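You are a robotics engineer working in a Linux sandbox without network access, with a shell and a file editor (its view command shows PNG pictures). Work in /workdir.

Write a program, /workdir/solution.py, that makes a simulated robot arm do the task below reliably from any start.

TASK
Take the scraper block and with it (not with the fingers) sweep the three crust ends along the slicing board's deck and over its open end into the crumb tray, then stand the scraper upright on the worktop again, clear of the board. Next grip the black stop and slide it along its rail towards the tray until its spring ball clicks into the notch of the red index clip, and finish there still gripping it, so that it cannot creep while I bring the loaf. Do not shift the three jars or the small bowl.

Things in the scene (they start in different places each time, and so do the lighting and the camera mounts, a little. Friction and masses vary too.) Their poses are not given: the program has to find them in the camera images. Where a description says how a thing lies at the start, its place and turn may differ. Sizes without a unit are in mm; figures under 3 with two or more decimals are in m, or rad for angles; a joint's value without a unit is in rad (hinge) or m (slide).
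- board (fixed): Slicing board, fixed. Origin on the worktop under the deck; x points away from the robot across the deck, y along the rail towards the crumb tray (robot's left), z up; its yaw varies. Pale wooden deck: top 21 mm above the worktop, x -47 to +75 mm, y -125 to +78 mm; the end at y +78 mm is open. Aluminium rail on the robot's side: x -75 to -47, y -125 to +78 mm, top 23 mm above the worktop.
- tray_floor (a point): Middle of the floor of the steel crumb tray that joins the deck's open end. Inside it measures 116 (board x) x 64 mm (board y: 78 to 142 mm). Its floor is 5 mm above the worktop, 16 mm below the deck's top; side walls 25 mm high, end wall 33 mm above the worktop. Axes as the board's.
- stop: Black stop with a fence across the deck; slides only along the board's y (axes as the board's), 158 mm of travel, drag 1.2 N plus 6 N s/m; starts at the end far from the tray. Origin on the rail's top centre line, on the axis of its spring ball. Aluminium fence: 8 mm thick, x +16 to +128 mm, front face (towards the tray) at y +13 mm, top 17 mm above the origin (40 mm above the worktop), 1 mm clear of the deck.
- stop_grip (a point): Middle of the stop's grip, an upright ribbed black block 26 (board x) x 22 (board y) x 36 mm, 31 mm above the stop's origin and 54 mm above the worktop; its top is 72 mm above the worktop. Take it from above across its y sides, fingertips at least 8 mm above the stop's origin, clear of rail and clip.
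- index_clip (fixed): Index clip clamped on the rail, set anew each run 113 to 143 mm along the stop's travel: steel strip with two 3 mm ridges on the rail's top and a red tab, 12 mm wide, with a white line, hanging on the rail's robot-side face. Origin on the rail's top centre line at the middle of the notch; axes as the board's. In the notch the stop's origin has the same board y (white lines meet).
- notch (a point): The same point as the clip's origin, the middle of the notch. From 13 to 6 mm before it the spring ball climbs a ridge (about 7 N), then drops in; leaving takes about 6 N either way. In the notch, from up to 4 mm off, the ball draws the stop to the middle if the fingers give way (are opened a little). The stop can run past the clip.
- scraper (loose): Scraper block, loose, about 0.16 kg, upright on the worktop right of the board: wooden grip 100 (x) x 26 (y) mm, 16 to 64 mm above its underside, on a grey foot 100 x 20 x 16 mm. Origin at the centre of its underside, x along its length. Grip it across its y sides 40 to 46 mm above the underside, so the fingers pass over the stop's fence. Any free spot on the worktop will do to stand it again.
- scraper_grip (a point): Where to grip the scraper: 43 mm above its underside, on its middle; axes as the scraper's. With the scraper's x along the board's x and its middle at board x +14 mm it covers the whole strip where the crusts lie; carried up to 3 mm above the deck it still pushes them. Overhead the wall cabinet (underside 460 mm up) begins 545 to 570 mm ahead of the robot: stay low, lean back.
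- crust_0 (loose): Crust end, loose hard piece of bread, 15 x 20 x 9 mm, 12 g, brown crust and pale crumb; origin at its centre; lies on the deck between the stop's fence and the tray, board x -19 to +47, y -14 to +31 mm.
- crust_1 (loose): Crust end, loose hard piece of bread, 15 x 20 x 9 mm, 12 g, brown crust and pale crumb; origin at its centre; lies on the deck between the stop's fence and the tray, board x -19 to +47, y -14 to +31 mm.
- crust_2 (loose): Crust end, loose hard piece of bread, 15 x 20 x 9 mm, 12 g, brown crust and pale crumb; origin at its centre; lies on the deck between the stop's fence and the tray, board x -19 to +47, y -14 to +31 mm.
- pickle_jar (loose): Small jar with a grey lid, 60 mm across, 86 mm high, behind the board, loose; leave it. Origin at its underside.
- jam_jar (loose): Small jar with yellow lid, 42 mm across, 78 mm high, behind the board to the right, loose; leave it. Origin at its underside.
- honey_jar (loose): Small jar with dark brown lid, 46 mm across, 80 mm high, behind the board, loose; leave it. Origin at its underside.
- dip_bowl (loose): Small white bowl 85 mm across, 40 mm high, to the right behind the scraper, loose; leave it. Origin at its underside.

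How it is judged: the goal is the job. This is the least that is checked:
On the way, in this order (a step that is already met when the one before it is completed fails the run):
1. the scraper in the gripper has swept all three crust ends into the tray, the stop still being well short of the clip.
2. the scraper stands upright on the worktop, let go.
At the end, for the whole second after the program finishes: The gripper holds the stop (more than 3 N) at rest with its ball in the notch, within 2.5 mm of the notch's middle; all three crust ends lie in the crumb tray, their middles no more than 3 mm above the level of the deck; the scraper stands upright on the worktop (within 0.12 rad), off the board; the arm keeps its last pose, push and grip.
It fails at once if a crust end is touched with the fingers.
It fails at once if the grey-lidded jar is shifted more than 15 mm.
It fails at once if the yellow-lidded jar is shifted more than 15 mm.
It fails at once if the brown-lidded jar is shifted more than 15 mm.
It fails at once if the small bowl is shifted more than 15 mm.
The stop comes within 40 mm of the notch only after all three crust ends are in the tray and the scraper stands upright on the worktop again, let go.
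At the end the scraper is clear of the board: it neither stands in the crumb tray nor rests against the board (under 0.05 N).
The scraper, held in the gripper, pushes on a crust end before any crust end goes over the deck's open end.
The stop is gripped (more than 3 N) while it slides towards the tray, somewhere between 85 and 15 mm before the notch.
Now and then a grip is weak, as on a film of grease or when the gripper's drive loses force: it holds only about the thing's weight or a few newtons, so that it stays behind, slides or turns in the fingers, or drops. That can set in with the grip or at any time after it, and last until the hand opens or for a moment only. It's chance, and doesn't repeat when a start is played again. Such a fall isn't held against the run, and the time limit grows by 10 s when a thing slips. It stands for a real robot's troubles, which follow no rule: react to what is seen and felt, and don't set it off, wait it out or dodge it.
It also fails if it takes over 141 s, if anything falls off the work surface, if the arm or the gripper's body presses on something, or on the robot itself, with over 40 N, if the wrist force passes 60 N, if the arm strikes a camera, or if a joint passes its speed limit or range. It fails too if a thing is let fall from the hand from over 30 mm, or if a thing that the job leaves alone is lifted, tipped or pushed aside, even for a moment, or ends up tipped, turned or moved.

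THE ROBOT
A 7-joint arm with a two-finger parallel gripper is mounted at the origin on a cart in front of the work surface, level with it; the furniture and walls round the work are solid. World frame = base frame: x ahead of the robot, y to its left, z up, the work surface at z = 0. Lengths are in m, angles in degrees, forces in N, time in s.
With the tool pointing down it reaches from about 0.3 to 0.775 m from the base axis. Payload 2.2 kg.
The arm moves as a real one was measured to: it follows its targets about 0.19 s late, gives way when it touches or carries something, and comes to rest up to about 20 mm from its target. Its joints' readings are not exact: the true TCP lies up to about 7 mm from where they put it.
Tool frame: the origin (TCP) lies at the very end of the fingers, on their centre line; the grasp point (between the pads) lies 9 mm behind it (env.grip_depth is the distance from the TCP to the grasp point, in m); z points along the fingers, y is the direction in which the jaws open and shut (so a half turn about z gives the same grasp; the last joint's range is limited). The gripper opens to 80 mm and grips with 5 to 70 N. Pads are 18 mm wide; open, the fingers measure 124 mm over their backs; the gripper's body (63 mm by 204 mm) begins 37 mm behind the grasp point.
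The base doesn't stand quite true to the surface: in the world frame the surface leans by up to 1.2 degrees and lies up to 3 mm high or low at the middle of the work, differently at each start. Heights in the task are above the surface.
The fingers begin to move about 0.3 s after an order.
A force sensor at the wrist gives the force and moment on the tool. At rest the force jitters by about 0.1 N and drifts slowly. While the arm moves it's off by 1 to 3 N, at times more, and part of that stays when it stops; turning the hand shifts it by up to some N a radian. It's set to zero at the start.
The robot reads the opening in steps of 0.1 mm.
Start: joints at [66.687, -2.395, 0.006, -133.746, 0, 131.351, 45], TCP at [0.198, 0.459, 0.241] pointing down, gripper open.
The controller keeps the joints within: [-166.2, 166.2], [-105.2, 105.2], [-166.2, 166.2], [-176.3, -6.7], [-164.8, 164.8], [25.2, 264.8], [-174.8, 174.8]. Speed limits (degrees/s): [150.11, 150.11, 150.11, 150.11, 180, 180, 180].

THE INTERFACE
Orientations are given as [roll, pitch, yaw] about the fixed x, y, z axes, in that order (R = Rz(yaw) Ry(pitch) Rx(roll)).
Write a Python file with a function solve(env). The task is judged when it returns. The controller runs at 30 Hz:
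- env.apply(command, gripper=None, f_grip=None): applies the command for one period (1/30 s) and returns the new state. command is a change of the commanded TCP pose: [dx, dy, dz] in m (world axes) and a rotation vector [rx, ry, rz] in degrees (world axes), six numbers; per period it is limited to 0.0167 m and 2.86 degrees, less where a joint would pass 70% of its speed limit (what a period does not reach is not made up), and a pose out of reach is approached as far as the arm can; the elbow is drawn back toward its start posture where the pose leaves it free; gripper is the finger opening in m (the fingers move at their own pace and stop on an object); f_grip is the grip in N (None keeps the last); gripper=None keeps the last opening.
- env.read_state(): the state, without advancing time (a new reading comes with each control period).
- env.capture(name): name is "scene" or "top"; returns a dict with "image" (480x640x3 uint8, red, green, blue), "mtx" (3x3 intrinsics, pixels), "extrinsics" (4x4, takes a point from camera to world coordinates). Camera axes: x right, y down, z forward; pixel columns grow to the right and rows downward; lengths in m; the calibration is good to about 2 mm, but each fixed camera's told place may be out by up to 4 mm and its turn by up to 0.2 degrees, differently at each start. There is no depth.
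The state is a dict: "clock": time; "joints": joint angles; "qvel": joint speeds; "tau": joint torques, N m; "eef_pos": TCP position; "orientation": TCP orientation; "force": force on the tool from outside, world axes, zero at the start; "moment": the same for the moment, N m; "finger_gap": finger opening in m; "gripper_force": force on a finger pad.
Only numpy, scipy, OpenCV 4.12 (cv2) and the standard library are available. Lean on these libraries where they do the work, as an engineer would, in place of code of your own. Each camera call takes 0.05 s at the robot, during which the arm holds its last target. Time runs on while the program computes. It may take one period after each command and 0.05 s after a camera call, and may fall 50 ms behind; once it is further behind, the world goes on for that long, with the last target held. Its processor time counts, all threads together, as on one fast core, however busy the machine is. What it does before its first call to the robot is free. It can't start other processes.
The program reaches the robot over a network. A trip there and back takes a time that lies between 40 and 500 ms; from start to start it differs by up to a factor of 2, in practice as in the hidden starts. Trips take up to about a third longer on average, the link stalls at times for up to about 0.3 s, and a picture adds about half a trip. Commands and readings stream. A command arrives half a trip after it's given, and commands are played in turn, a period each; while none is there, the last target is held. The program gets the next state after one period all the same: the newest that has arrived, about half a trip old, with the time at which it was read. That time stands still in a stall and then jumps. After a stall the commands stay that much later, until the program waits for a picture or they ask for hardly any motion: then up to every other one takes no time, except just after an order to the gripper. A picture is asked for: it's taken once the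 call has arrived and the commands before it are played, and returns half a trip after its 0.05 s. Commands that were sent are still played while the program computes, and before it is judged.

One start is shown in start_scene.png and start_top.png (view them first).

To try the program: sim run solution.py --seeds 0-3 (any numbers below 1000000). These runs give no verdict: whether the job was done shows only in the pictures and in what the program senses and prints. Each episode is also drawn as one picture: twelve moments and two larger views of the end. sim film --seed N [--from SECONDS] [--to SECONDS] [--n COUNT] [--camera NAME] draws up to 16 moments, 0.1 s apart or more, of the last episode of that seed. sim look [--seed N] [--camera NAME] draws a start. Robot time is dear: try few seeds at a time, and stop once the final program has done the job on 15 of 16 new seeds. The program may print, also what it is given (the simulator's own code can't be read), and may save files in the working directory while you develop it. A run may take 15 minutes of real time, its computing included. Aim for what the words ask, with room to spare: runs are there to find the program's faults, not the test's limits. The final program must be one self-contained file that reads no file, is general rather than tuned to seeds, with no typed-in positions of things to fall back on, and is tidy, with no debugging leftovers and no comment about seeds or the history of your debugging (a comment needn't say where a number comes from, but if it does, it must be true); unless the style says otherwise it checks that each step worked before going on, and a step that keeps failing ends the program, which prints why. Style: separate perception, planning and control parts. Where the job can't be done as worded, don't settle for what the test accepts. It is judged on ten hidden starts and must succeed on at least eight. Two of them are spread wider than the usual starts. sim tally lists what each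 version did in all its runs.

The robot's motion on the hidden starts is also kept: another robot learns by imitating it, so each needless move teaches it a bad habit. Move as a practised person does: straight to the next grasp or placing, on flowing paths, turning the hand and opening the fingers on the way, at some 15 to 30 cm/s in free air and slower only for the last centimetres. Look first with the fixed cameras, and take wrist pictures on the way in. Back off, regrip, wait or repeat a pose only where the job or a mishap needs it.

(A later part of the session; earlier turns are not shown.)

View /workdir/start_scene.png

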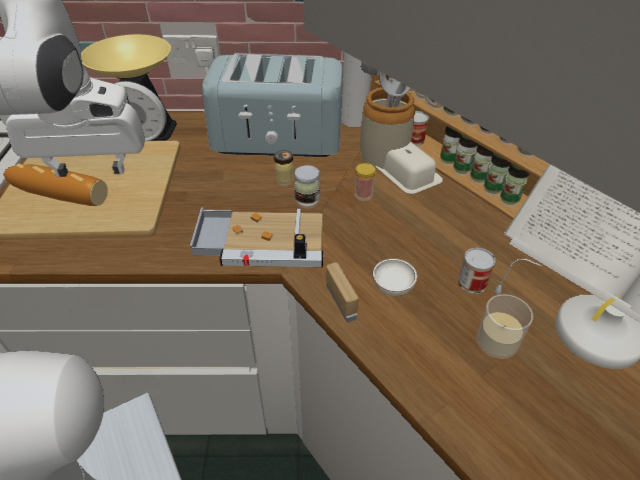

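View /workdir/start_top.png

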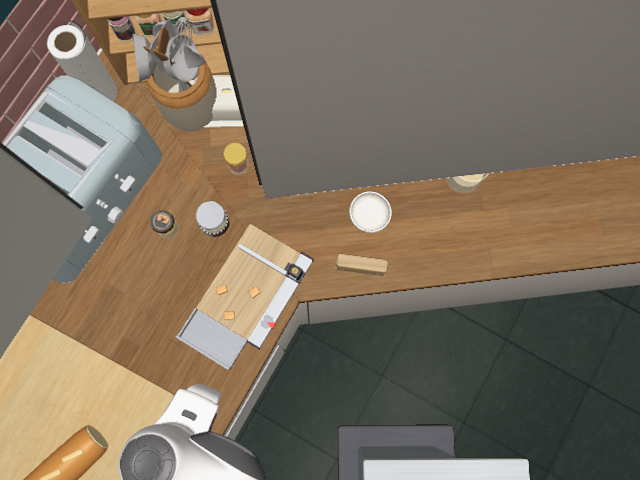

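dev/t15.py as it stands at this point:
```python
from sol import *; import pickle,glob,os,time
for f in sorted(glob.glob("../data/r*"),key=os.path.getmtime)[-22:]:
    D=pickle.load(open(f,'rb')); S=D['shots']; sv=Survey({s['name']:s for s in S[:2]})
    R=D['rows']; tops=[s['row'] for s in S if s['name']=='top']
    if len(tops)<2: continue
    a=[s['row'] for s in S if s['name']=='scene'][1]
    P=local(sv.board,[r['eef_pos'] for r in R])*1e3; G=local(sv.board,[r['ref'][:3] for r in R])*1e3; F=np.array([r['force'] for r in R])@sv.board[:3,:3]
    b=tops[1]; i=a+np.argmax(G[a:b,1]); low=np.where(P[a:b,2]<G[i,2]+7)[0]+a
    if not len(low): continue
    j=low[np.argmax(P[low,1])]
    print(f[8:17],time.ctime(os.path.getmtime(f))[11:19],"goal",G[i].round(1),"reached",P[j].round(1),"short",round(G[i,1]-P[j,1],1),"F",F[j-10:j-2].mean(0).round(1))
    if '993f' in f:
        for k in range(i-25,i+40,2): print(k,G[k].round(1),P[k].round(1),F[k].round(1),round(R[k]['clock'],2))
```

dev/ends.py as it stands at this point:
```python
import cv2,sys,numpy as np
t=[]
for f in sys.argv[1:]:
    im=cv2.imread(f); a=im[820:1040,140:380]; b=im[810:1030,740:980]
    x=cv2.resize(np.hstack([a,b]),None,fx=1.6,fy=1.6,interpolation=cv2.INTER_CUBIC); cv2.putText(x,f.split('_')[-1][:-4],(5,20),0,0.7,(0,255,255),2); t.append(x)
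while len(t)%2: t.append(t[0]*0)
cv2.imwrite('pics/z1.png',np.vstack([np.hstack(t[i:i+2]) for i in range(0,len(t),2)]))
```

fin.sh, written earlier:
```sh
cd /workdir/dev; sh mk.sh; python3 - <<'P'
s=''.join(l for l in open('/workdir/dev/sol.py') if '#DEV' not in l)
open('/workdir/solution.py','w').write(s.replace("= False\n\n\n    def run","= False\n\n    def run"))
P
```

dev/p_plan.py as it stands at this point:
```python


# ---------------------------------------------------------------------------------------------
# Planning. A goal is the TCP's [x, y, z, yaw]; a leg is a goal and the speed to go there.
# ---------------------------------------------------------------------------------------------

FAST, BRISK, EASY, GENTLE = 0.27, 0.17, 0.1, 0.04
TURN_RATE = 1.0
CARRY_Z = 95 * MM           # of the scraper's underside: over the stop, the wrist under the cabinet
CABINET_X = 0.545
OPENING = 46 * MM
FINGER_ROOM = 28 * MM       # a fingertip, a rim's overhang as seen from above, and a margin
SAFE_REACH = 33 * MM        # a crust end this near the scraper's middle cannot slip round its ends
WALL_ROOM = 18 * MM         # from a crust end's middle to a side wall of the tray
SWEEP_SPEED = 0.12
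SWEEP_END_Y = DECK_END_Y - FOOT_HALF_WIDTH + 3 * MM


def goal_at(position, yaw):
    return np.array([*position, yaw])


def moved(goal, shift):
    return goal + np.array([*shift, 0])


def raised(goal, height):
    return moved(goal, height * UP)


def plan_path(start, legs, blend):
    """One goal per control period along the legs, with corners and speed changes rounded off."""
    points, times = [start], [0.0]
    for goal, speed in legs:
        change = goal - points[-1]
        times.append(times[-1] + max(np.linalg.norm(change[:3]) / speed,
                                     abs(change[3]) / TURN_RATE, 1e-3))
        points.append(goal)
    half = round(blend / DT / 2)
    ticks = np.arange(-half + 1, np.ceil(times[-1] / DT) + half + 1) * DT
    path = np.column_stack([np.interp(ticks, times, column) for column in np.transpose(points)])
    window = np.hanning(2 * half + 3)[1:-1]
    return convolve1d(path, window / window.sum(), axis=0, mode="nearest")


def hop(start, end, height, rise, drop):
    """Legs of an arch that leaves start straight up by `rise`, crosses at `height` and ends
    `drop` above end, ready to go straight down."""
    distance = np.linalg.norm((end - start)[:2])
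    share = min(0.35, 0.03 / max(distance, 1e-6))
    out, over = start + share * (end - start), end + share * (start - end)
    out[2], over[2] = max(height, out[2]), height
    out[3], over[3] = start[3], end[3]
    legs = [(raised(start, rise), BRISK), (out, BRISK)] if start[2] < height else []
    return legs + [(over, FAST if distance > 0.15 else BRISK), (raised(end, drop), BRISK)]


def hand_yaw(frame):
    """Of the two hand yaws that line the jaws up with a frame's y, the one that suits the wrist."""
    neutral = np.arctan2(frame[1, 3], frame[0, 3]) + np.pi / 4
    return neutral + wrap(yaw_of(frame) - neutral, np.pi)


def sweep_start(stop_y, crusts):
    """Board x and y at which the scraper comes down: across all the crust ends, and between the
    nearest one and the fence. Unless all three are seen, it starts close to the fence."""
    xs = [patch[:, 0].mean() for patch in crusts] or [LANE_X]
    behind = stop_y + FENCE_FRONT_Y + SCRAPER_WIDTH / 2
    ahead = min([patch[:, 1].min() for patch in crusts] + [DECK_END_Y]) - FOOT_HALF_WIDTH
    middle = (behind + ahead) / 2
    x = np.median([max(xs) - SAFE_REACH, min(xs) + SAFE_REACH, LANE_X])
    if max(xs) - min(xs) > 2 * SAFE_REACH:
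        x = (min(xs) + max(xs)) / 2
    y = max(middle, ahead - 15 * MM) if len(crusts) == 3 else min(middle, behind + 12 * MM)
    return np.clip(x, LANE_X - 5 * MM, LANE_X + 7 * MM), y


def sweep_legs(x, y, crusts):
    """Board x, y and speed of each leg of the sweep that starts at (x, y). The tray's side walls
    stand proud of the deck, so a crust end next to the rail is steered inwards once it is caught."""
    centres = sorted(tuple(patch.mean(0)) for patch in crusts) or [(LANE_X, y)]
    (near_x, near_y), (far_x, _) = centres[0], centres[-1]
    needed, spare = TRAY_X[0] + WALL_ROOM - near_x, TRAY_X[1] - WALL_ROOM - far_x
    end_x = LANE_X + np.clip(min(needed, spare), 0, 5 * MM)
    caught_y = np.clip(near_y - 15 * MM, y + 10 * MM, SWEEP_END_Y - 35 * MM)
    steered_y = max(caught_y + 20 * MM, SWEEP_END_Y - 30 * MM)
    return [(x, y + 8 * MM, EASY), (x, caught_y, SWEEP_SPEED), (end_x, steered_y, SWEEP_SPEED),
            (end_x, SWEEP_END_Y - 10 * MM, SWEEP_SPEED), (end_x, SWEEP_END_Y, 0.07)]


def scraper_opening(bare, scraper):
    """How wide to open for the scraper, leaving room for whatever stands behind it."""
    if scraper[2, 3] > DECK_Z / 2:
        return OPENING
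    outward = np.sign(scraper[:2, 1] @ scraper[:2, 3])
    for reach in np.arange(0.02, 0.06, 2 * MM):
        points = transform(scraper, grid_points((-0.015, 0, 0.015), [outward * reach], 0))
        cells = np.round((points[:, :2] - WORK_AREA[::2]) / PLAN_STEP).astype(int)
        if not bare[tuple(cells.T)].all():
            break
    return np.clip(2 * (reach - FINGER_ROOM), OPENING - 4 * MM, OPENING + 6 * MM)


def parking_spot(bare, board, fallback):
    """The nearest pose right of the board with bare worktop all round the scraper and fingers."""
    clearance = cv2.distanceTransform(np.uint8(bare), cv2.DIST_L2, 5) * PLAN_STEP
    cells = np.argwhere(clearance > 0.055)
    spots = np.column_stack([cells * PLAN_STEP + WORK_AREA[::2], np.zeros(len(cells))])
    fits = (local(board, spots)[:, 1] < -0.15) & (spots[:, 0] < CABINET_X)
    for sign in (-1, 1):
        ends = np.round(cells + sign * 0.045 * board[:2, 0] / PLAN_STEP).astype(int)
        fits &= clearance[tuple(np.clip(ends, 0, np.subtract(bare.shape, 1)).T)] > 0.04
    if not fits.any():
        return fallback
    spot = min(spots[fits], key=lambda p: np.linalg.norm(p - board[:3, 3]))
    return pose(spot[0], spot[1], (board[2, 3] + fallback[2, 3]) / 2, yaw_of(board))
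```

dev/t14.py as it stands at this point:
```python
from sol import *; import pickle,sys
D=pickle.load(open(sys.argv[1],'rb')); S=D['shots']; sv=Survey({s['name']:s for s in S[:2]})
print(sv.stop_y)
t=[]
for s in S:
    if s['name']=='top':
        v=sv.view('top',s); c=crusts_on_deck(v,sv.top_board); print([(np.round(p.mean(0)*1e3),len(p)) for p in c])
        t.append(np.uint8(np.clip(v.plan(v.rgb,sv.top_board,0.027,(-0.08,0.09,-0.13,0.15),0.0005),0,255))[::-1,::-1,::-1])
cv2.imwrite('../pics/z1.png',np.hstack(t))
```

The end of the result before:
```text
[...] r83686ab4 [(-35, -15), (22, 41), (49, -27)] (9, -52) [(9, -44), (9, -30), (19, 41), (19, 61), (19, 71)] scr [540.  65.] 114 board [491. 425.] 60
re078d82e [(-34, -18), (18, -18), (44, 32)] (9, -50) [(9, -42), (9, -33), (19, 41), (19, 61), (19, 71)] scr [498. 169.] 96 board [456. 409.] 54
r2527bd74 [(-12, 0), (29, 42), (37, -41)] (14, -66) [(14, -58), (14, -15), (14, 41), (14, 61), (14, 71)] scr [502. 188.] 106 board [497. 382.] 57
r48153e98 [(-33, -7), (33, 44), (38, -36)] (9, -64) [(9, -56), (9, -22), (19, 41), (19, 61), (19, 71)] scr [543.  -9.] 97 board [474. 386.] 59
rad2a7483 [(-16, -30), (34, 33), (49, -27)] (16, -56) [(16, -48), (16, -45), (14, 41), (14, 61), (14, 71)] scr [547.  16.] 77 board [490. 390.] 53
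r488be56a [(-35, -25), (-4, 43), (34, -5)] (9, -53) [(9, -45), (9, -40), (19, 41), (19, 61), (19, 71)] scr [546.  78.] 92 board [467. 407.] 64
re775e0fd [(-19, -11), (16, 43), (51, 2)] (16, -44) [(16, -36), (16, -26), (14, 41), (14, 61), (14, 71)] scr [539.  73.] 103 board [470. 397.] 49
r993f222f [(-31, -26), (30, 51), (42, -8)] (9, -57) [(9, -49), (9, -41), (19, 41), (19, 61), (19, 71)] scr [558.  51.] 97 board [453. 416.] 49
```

```bash
cd /workdir/dev; python3 - <<'E'
s=open('p_plan.py').read()
a="    caught_y = np.clip(near_y - 15 * MM, y + 10 * MM, SWEEP_END_Y - 35 * MM)\n    steered_y = max(caught_y + 20 * MM, SWEEP_END_Y - 30 * MM)\n"
assert a in s
s=s.replace(a,"    caught_y = max(min(near_y - 15 * MM, SWEEP_END_Y - 35 * MM), y + 8 * MM)\n    steered_y = np.clip(caught_y + 20 * MM, SWEEP_END_Y - 30 * MM, SWEEP_END_Y - 10 * MM)\n")
open('p_plan.py','w').write(s)
E
sh fin.sh; cd ..; sim run dev/logged.py --seeds 112,103 | sed 's/ err \[.*F /  F/'; cd dev; python3 t15.py | grep -e 993f -e 488b; python3 t14.py ../data/r993f222f.pkl; cp ../pics/z1.png /tmp/a.png;  python3 t14.py ../data/r488be56a.pkl; python3 -c "
import cv2,numpy as np
a,b=cv2.imread('/tmp/a.png'),cv2.imread('../pics/z1.png'); w=min(a.shape[1],b.shape[1]); cv2.imwrite('../pics/z1.png',np.vstack([a[:,:w],b[:,:w]]))"
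```

View /workdir/pics/z1.png

```text
seed 112: ran (24.09 s, 0.23 s of it while the program computed)
  peaks (forces smoothed over 0.04 s; joint_speed as a share of its limit): {'wrist_N': 7.33, 'joint_speed': 0.41}
  printed:
    5.5 gripped  F[-0.4 -0.   2.7]
    9.0 hover [ 0.2  1.7 -0. ] -0.8 9.0 -57.0  F[ 0.2 -0.2 -1.5]
    10.4 touch 0.2 -1.5  F[-0.  -0.3  1.5]
    10.4 landed [ 0.4  1.7 -0. ] [  9.  -57.6  53. ]  F[-0.  -0.3  1.5]
    15.2 touch 0.1 -1.3  F[-1.8 -0.5  3.1]
    16.2 crusts 0 1012  F[-0.1 -0.2  0.4]
    19.1 stop 122.3 True 95.7  F[-0.4 -0.3 -1.3]
    22.5 way 0.2  F[ 1.   2.7 -3.2]
    Done: crust ends in the tray, scraper standing, stop held in the notch.
    LOG /workdir/data/r993f222f.pkl
seed 103: ran (23.45 s, 0.23 s of it while the program computed)
  peaks (forces smoothed over 0.04 s; joint_speed as a share of its limit): {'wrist_N': 8.23, 'joint_speed': 0.33}
  printed:
    5.1 gripped  F[-0.2 -0.1 -0.6]
    8.6 hover [-1.2  5.2 -0. ] 3.7 9.0 -52.5  F[-0.  -0.2 -1.7]
    10.1 touch -0.5 -1.8  F[-0.8 -1.2  2.9]
    10.1 landed [-1.8  5.2 -0. ] [  8.4 -53.2  55.9]  F[-0.8 -1.2  2.9]
    14.9 touch -1.5 -1.9  F[-1.2 -0.1  1.6]
    15.7 crusts 0 766  F[-1.1  0.2  1.8]
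    18.9 stop 103.2 True 90.2  F[-0.2  0.3 -1.7]
    21.9 way 0.4  F[ 0.1  1.4 -1.5]
    Done: crust ends in the tray, scraper standing, stop held in the notch.
    LOG /workdir/data/r488be56a.pkl
seed 103 drawn, picture: /workdir/pics/film_62_103.png
seed 112 drawn, picture: /workdir/pics/film_62_112.png
2 run
r993f222f 06:23:49 goal [18.6 69.3 53. ] reached [18.4 73.4 51.2] short -4.2 F [ 0.2  0.3 -1.2]
r488be56a 06:23:49 goal [20.8 65.8 55.9] reached [21.6 67.5 54.8] short -1.6 F [-0.  -0.7  2. ]
-0.09307304320409368
[(array([-31., -26.]), 409), (array([30., 51.]), 422), (array([42., -8.]), 419)]
[]
-0.08605134821683519
[(array([-35., -25.]), 353), (array([-4., 43.]), 392), (array([34., -5.]), 383)]
[]
```

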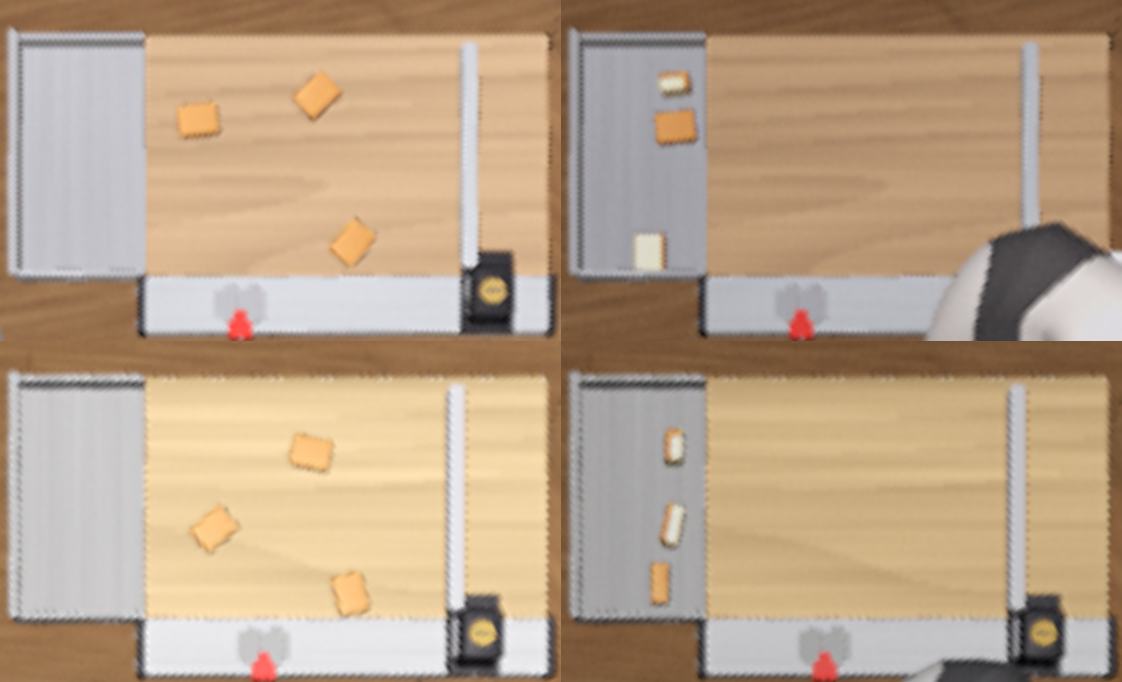

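```bash
cd /workdir; grep -n -i -e seed -e DEV -e debug -e 'say(' solution.py; awk 'length>110' solution.py; sed -n '/^# Planning/,/^# Control/p' solution.py; md5sum solution.py
```

```bash
cd /workdir; sim run solution.py --seeds 200-205 | sed 's/(forces smoothed.*limit)//' | tee /tmp/o.txt | grep -v -e drawn -e printed; python3 dev/ends.py $(grep -o '/workdir/pics/film.*png' /tmp/o.txt)
```

View /workdir/pics/z1.png

```text
# Planning. A goal is the TCP's [x, y, z, yaw]; a leg is a goal and the speed to go there.
# ---------------------------------------------------------------------------------------------

FAST, BRISK, EASY, GENTLE = 0.27, 0.17, 0.1, 0.04
TURN_RATE = 1.0
CARRY_Z = 95 * MM           # of the scraper's underside: over the stop, the wrist under the cabinet
CABINET_X = 0.545
OPENING = 46 * MM
FINGER_ROOM = 28 * MM       # a fingertip, a rim's overhang as seen from above, and a margin
SAFE_REACH = 33 * MM        # a crust end this near the scraper's middle cannot slip round its ends
WALL_ROOM = 18 * MM         # from a crust end's middle to a side wall of the tray
SWEEP_SPEED = 0.12
SWEEP_END_Y = DECK_END_Y - FOOT_HALF_WIDTH + 3 * MM


def goal_at(position, yaw):
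    return np.array([*position, yaw])


def moved(goal, shift):
    return goal + np.array([*shift, 0])


def raised(goal, height):
    return moved(goal, height * UP)


def plan_path(start, legs, blend):
    """One goal per control period along the legs, with corners and speed changes rounded off."""
    points, times = [start], [0.0]
    for goal, speed in legs:
        change = goal - points[-1]
        times.append(times[-1] + max(np.linalg.norm(change[:3]) / speed,
                                     abs(change[3]) / TURN_RATE, 1e-3))
        points.append(goal)
    half = round(blend / DT / 2)
    ticks = np.arange(-half + 1, np.ceil(times[-1] / DT) + half + 1) * DT
    path = np.column_stack([np.interp(ticks, times, column) for column in np.transpose(points)])
    window = np.hanning(2 * half + 3)[1:-1]
    return convolve1d(path, window / window.sum(), axis=0, mode="nearest")


def hop(start, end, height, rise, drop):
    """Legs of an arch that leaves start straight up by `rise`, crosses at `height` and ends
    `drop` above end, ready to go straight down."""
    distance = np.linalg.norm((end - start)[:2])
    share = min(0.35, 0.03 / max(distance, 1e-6))
    out, over = start + share * (end - start), end + share * (start - end)
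    out[2], over[2] = max(height, out[2]), height
    out[3], over[3] = start[3], end[3]
    legs = [(raised(start, rise), BRISK), (out, BRISK)] if start[2] < height else []
    return legs + [(over, FAST if distance > 0.15 else BRISK), (raised(end, drop), BRISK)]


def hand_yaw(frame):
    """Of the two hand yaws that line the jaws up with a frame's y, the one that suits the wrist."""
    neutral = np.arctan2(frame[1, 3], frame[0, 3]) + np.pi / 4
    return neutral + wrap(yaw_of(frame) - neutral, np.pi)


def sweep_start(stop_y, crusts):
    """Board x and y at which the scraper comes down: across all the crust ends, and between the
    nearest one and the fence. Unless all three are seen, it starts close to the fence."""
    xs = [patch[:, 0].mean() for patch in crusts] or [LANE_X]
    behind = stop_y + FENCE_FRONT_Y + SCRAPER_WIDTH / 2
    ahead = min([patch[:, 1].min() for patch in crusts] + [DECK_END_Y]) - FOOT_HALF_WIDTH
    middle = (behind + ahead) / 2
    x = np.median([max(xs) - SAFE_REACH, min(xs) + SAFE_REACH, LANE_X])
    if max(xs) - min(xs) > 2 * SAFE_REACH:
        x = (min(xs) + max(xs)) / 2
    y = max(middle, ahead - 15 * MM) if len(crusts) == 3 else min(middle, behind + 12 * MM)
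    return np.clip(x, LANE_X - 5 * MM, LANE_X + 7 * MM), y


def sweep_legs(x, y, crusts):
    """Board x, y and speed of each leg of the sweep that starts at (x, y). The tray's side walls
    stand proud of the deck, so a crust end next to the rail is steered inwards once it is caught."""
    centres = sorted(tuple(patch.mean(0)) for patch in crusts) or [(LANE_X, y)]
    (near_x, near_y), (far_x, _) = centres[0], centres[-1]
    needed, spare = TRAY_X[0] + WALL_ROOM - near_x, TRAY_X[1] - WALL_ROOM - far_x
    end_x = LANE_X + np.clip(min(needed, spare), 0, 5 * MM)
    caught_y = max(min(near_y - 15 * MM, SWEEP_END_Y - 35 * MM), y + 8 * MM)
    steered_y = np.clip(caught_y + 20 * MM, SWEEP_END_Y - 30 * MM, SWEEP_END_Y - 10 * MM)
    return [(x, y + 8 * MM, EASY), (x, caught_y, SWEEP_SPEED), (end_x, steered_y, SWEEP_SPEED),
            (end_x, SWEEP_END_Y - 10 * MM, SWEEP_SPEED), (end_x, SWEEP_END_Y, 0.07)]


def scraper_opening(bare, scraper):
    """How wide to open for the scraper, leaving room for whatever stands behind it."""
    if scraper[2, 3] > DECK_Z / 2:
        return OPENING
    outward = np.sign(scraper[:2, 1] @ scraper[:2, 3])
    for reach in np.arange(0.02, 0.06, 2 * MM):
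        points = transform(scraper, grid_points((-0.015, 0, 0.015), [outward * reach], 0))
        cells = np.round((points[:, :2] - WORK_AREA[::2]) / PLAN_STEP).astype(int)
        if not bare[tuple(cells.T)].all():
            break
    return np.clip(2 * (reach - FINGER_ROOM), OPENING - 4 * MM, OPENING + 6 * MM)


def parking_spot(bare, board, fallback):
    """The nearest pose right of the board with bare worktop all round the scraper and fingers."""
    clearance = cv2.distanceTransform(np.uint8(bare), cv2.DIST_L2, 5) * PLAN_STEP
    cells = np.argwhere(clearance > 0.055)
    spots = np.column_stack([cells * PLAN_STEP + WORK_AREA[::2], np.zeros(len(cells))])
    fits = (local(board, spots)[:, 1] < -0.15) & (spots[:, 0] < CABINET_X)
    for sign in (-1, 1):
        ends = np.round(cells + sign * 0.045 * board[:2, 0] / PLAN_STEP).astype(int)
        fits &= clearance[tuple(np.clip(ends, 0, np.subtract(bare.shape, 1)).T)] > 0.04
    if not fits.any():
        return fallback
    spot = min(spots[fits], key=lambda p: np.linalg.norm(p - board[:3, 3]))
    return pose(spot[0], spot[1], (board[2, 3] + fallback[2, 3]) / 2, yaw_of(board))


# ---------------------------------------------------------------------------------------------
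# Control
f3fd19d43382c68bc0c0a4907206dba7  solution.py
```

```text
seed 200: ran (22.82 s, 0.18 s of it while the program computed)
  peaks : {'wrist_N': 9.41, 'joint_speed': 0.44}
    Done: crust ends in the tray, scraper standing, stop held in the notch.
seed 201: ran (22.62 s, 0.16 s of it while the program computed)
  peaks : {'wrist_N': 8.89, 'joint_speed': 0.42}
    Done: crust ends in the tray, scraper standing, stop held in the notch.
seed 202: ran (24.1 s, 0.17 s of it while the program computed)
  peaks : {'wrist_N': 9.21, 'joint_speed': 0.38}
    Done: crust ends in the tray, scraper standing, stop held in the notch.
seed 203: ran (23.04 s, 0.17 s of it while the program computed)
  peaks : {'wrist_N': 8.85, 'joint_speed': 0.43}
    Done: crust ends in the tray, scraper standing, stop held in the notch.
seed 204: ran (23.81 s, 0.17 s of it while the program computed)
  peaks : {'wrist_N': 7.82, 'joint_speed': 0.42}
    Done: crust ends in the tray, scraper standing, stop held in the notch.
seed 205: ran (21.48 s, 0.16 s of it while the program computed)
  peaks : {'wrist_N': 9.44, 'joint_speed': 0.44}
    Done: crust ends in the tray, scraper standing, stop held in the notch.
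6 run
```

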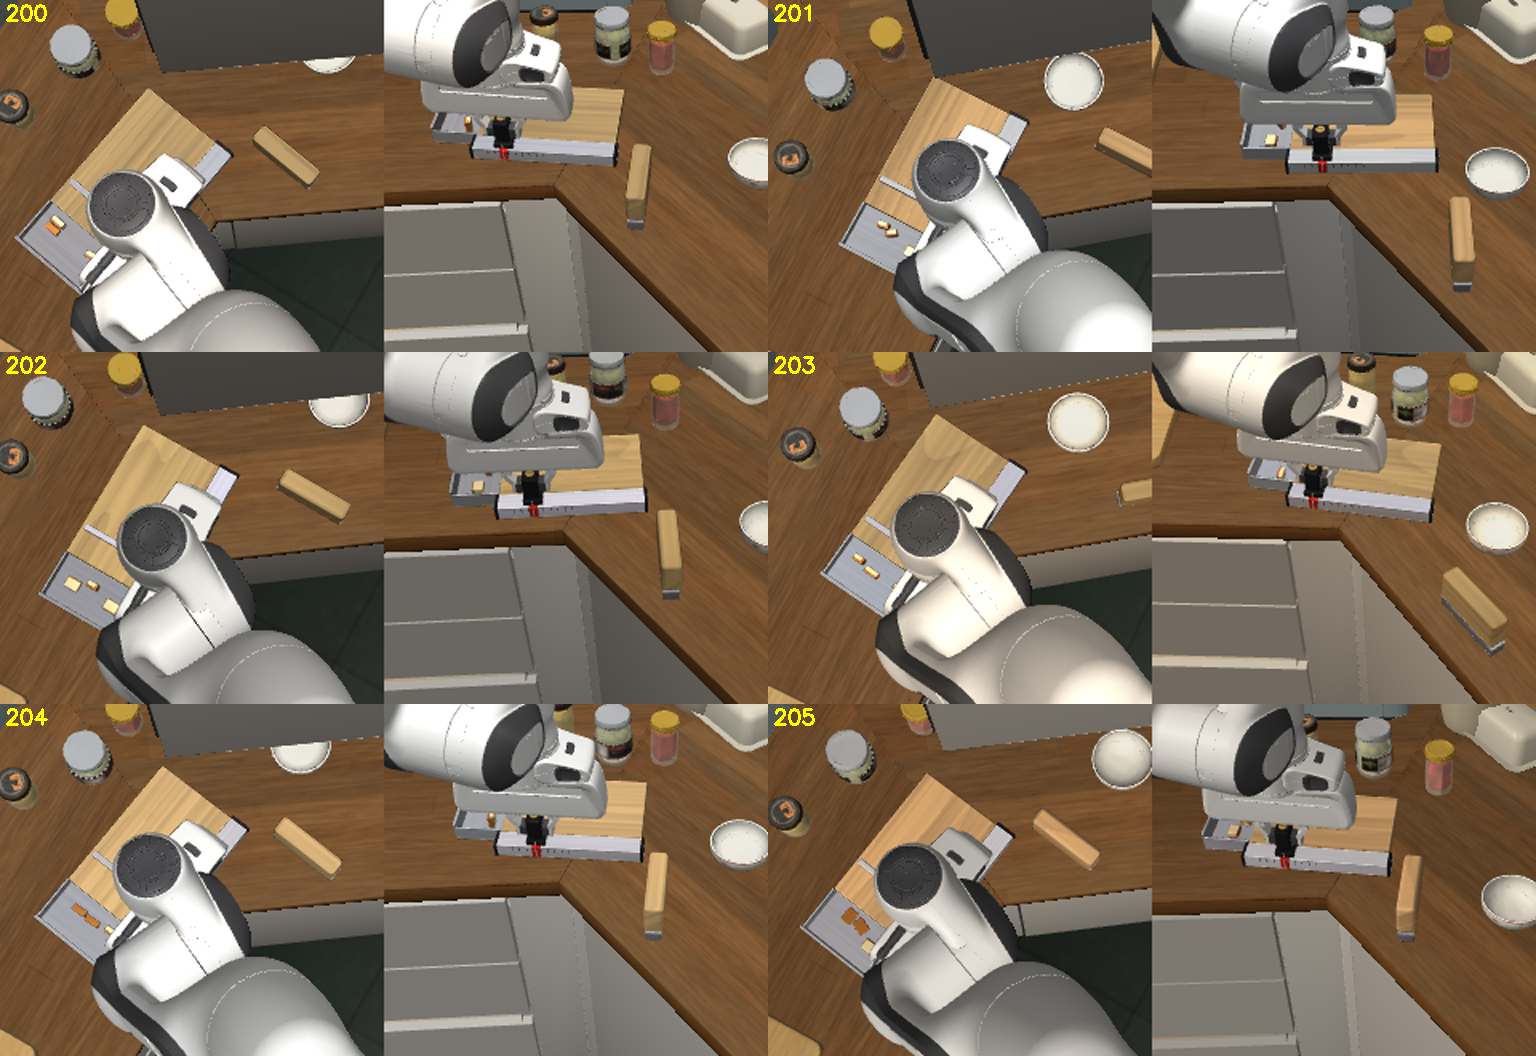

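```bash
cd /workdir; sim run solution.py --seeds 206-210 | sed 's/(forces smoothed.*limit)//' | tee /tmp/o.txt | grep -v -e drawn -e printed; python3 dev/ends.py $(grep -o '/workdir/pics/film.*png' /tmp/o.txt)
```

View /workdir/pics/z1.png

```text
seed 206: ran (23.95 s, 0.17 s of it while the program computed)
  peaks : {'wrist_N': 7.98, 'joint_speed': 0.44}
    Done: crust ends in the tray, scraper standing, stop held in the notch.
seed 207: ran (24.3 s, 0.18 s of it while the program computed)
  peaks : {'wrist_N': 7.84, 'joint_speed': 0.34}
    Done: crust ends in the tray, scraper standing, stop held in the notch.
seed 208: ran (23.52 s, 0.17 s of it while the program computed)
  peaks : {'wrist_N': 9.07, 'joint_speed': 0.37}
    Done: crust ends in the tray, scraper standing, stop held in the notch.
seed 209: ran (21.79 s, 0.17 s of it while the program computed)
  peaks : {'wrist_N': 6.3, 'joint_speed': 0.41}
    Done: crust ends in the tray, scraper standing, stop held in the notch.
seed 210: ran (21.66 s, 0.17 s of it while the program computed)
  peaks : {'wrist_N': 11.13, 'joint_speed': 0.38}
    Done: crust ends in the tray, scraper standing, stop held in the notch.
5 run
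```

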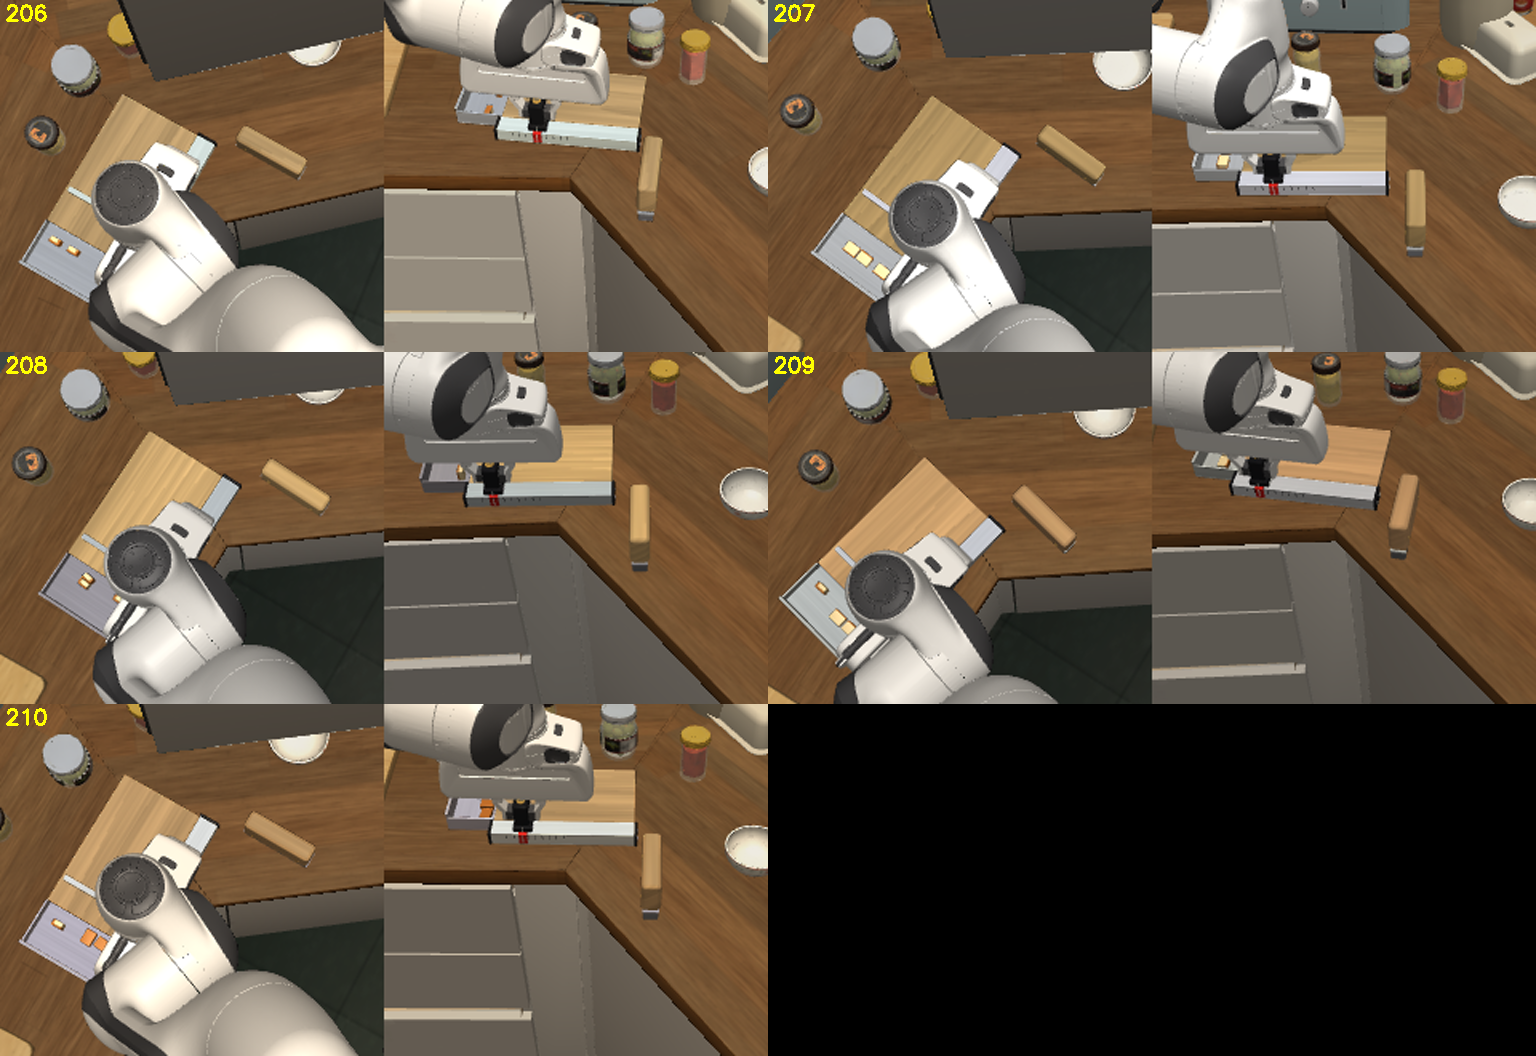

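```bash
cd /workdir; sim run solution.py --seeds 211-215 | sed 's/(forces smoothed.*limit)//' | tee /tmp/o.txt | grep -v -e drawn -e printed; python3 dev/ends.py $(grep -o '/workdir/pics/film.*png' /tmp/o.txt); sim tally | tail -40
```

View /workdir/pics/z1.png

```text
seed 211: ran (24.08 s, 0.17 s of it while the program computed)
  peaks : {'wrist_N': 7.19, 'joint_speed': 0.28}
    Done: crust ends in the tray, scraper standing, stop held in the notch.
seed 212: ran (21.99 s, 0.17 s of it while the program computed)
  peaks : {'wrist_N': 10.3, 'joint_speed': 0.31}
    Done: crust ends in the tray, scraper standing, stop held in the notch.
seed 213: ran (22.07 s, 0.17 s of it while the program computed)
  peaks : {'wrist_N': 6.31, 'joint_speed': 0.43}
    Done: crust ends in the tray, scraper standing, stop held in the notch.
seed 214: ran (25.84 s, 0.17 s of it while the program computed)
  peaks : {'wrist_N': 12.24, 'joint_speed': 0.27}
    The scraper has slipped in the fingers; gripping it anew.
    Mishap: the grip is too weak to lift the scraper.
    Done: crust ends in the tray, scraper standing, stop held in the notch.
seed 215: ran (24.45 s, 0.17 s of it while the program computed)
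  peaks : {'wrist_N': 11.19, 'joint_speed': 0.3}
    Done: crust ends in the tray, scraper standing, stop held in the notch.
5 run
versions 1-8: 37 runs
version 9, dev/faulty_32.py: 1 runs, on seeds 32; peak wrist force 15 N, highest fall 0 mm, largest shift of a thing to be left alone 0 mm
version 10, dev/faulty_31.py: 1 runs, on seeds 31; peak wrist force 7 N, highest fall 4 mm, largest shift of a thing to be left alone 0 mm
version 11, dev/faulty_33.py: 1 runs, on seeds 33; peak wrist force 12 N, highest fall 4 mm, largest shift of a thing to be left alone 0 mm
version 12, dev/faulty_31.py: 1 runs, on seeds 31; peak wrist force 8 N, highest fall 3 mm, largest shift of a thing to be left alone 0 mm
version 13, dev/faulty_30.py: 1 runs, on seeds 30; peak wrist force 8 N, highest fall 9 mm, largest shift of a thing to be left alone 0 mm
version 14, dev/faulty_33.py: 1 runs, on seeds 33; peak wrist force 9 N, highest fall 74 mm, largest shift of a thing to be left alone 0 mm
version 15, solution.py: 4 runs, on seeds 100-103; peak wrist force 11 N, highest fall 5 mm, largest shift of a thing to be left alone 0 mm
version 16, dev/logged.py: 2 runs, on seeds 100,103; peak wrist force 10 N, highest fall 5 mm, largest shift of a thing to be left alone 0 mm
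version 17, solution.py: 10 runs, on seeds 104-113; peak wrist force 11 N, highest fall 6 mm, largest shift of a thing to be left alone 0 mm
version 18, dev/logged.py: 1 runs, on seeds 112; peak wrist force 12 N, highest fall 2 mm, largest shift of a thing to be left alone 0 mm
version 19, dev/logged.py: 2 runs, on seeds 103,112; peak wrist force 8 N, highest fall 3 mm, largest shift of a thing to be left alone 0 mm
version 20, solution.py as it stands: 16 runs, on seeds 200-215; peak wrist force 12 N, highest fall 6 mm, largest shift of a thing to be left alone 0 mm
```

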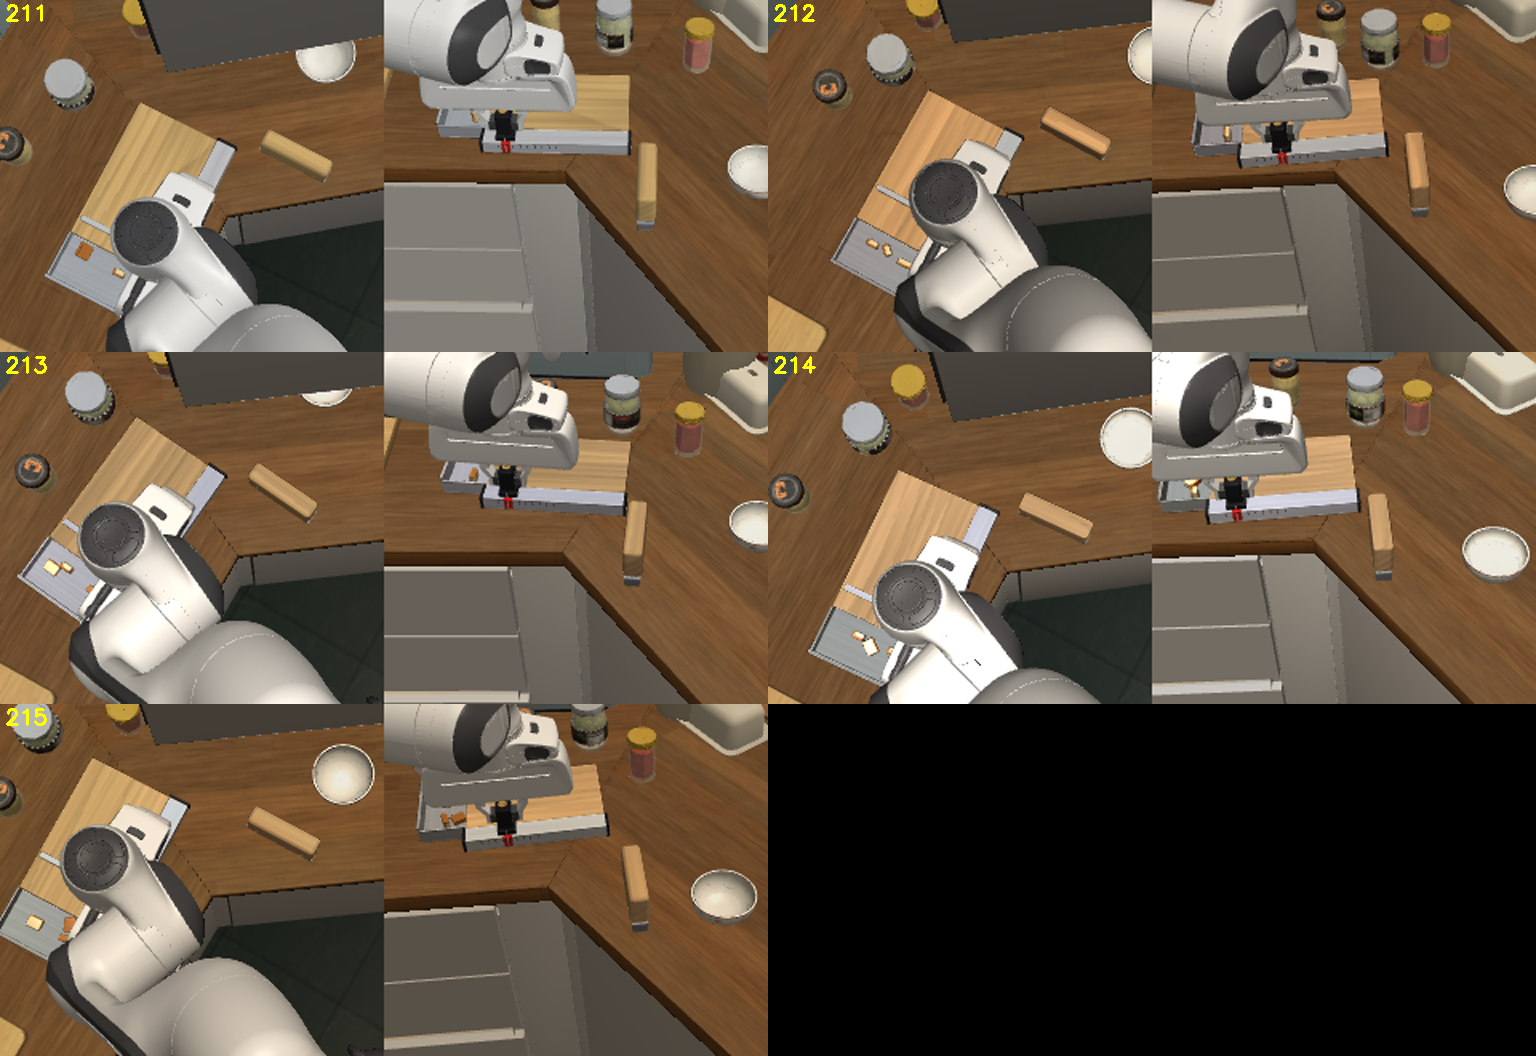

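```bash
cd /workdir; sim film --seed 214 --from 4 --to 19 --n 16 --camera scene; md5sum solution.py; sim tally --help 2>&1 | head
```

```text
picture: /workdir/pics/part_3_214.png
f3fd19d43382c68bc0c0a4907206dba7  solution.py
usage: sim tally [-h] [program]

positional arguments:
  program

options:
  -h, --help  show this help message and exit
```

View /workdir/pics/part_3_214.png

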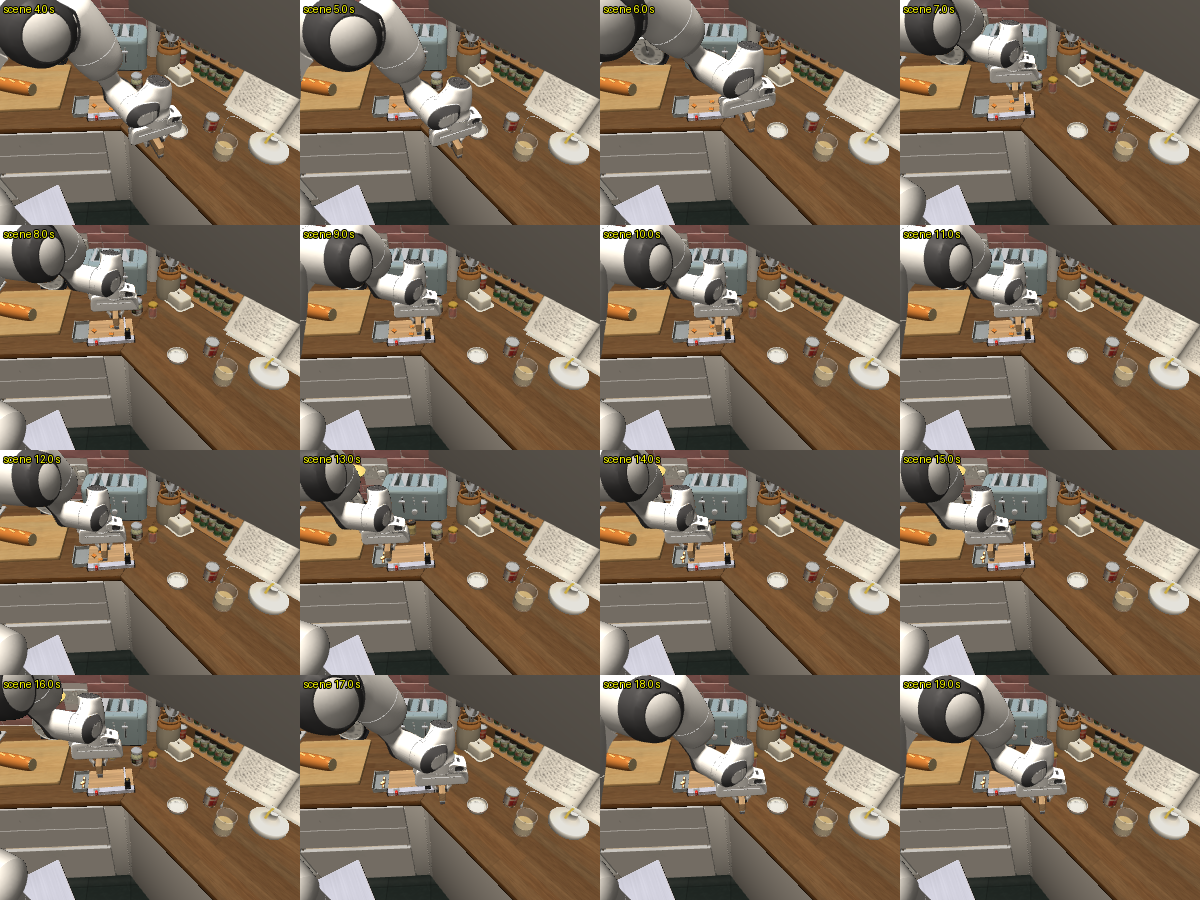

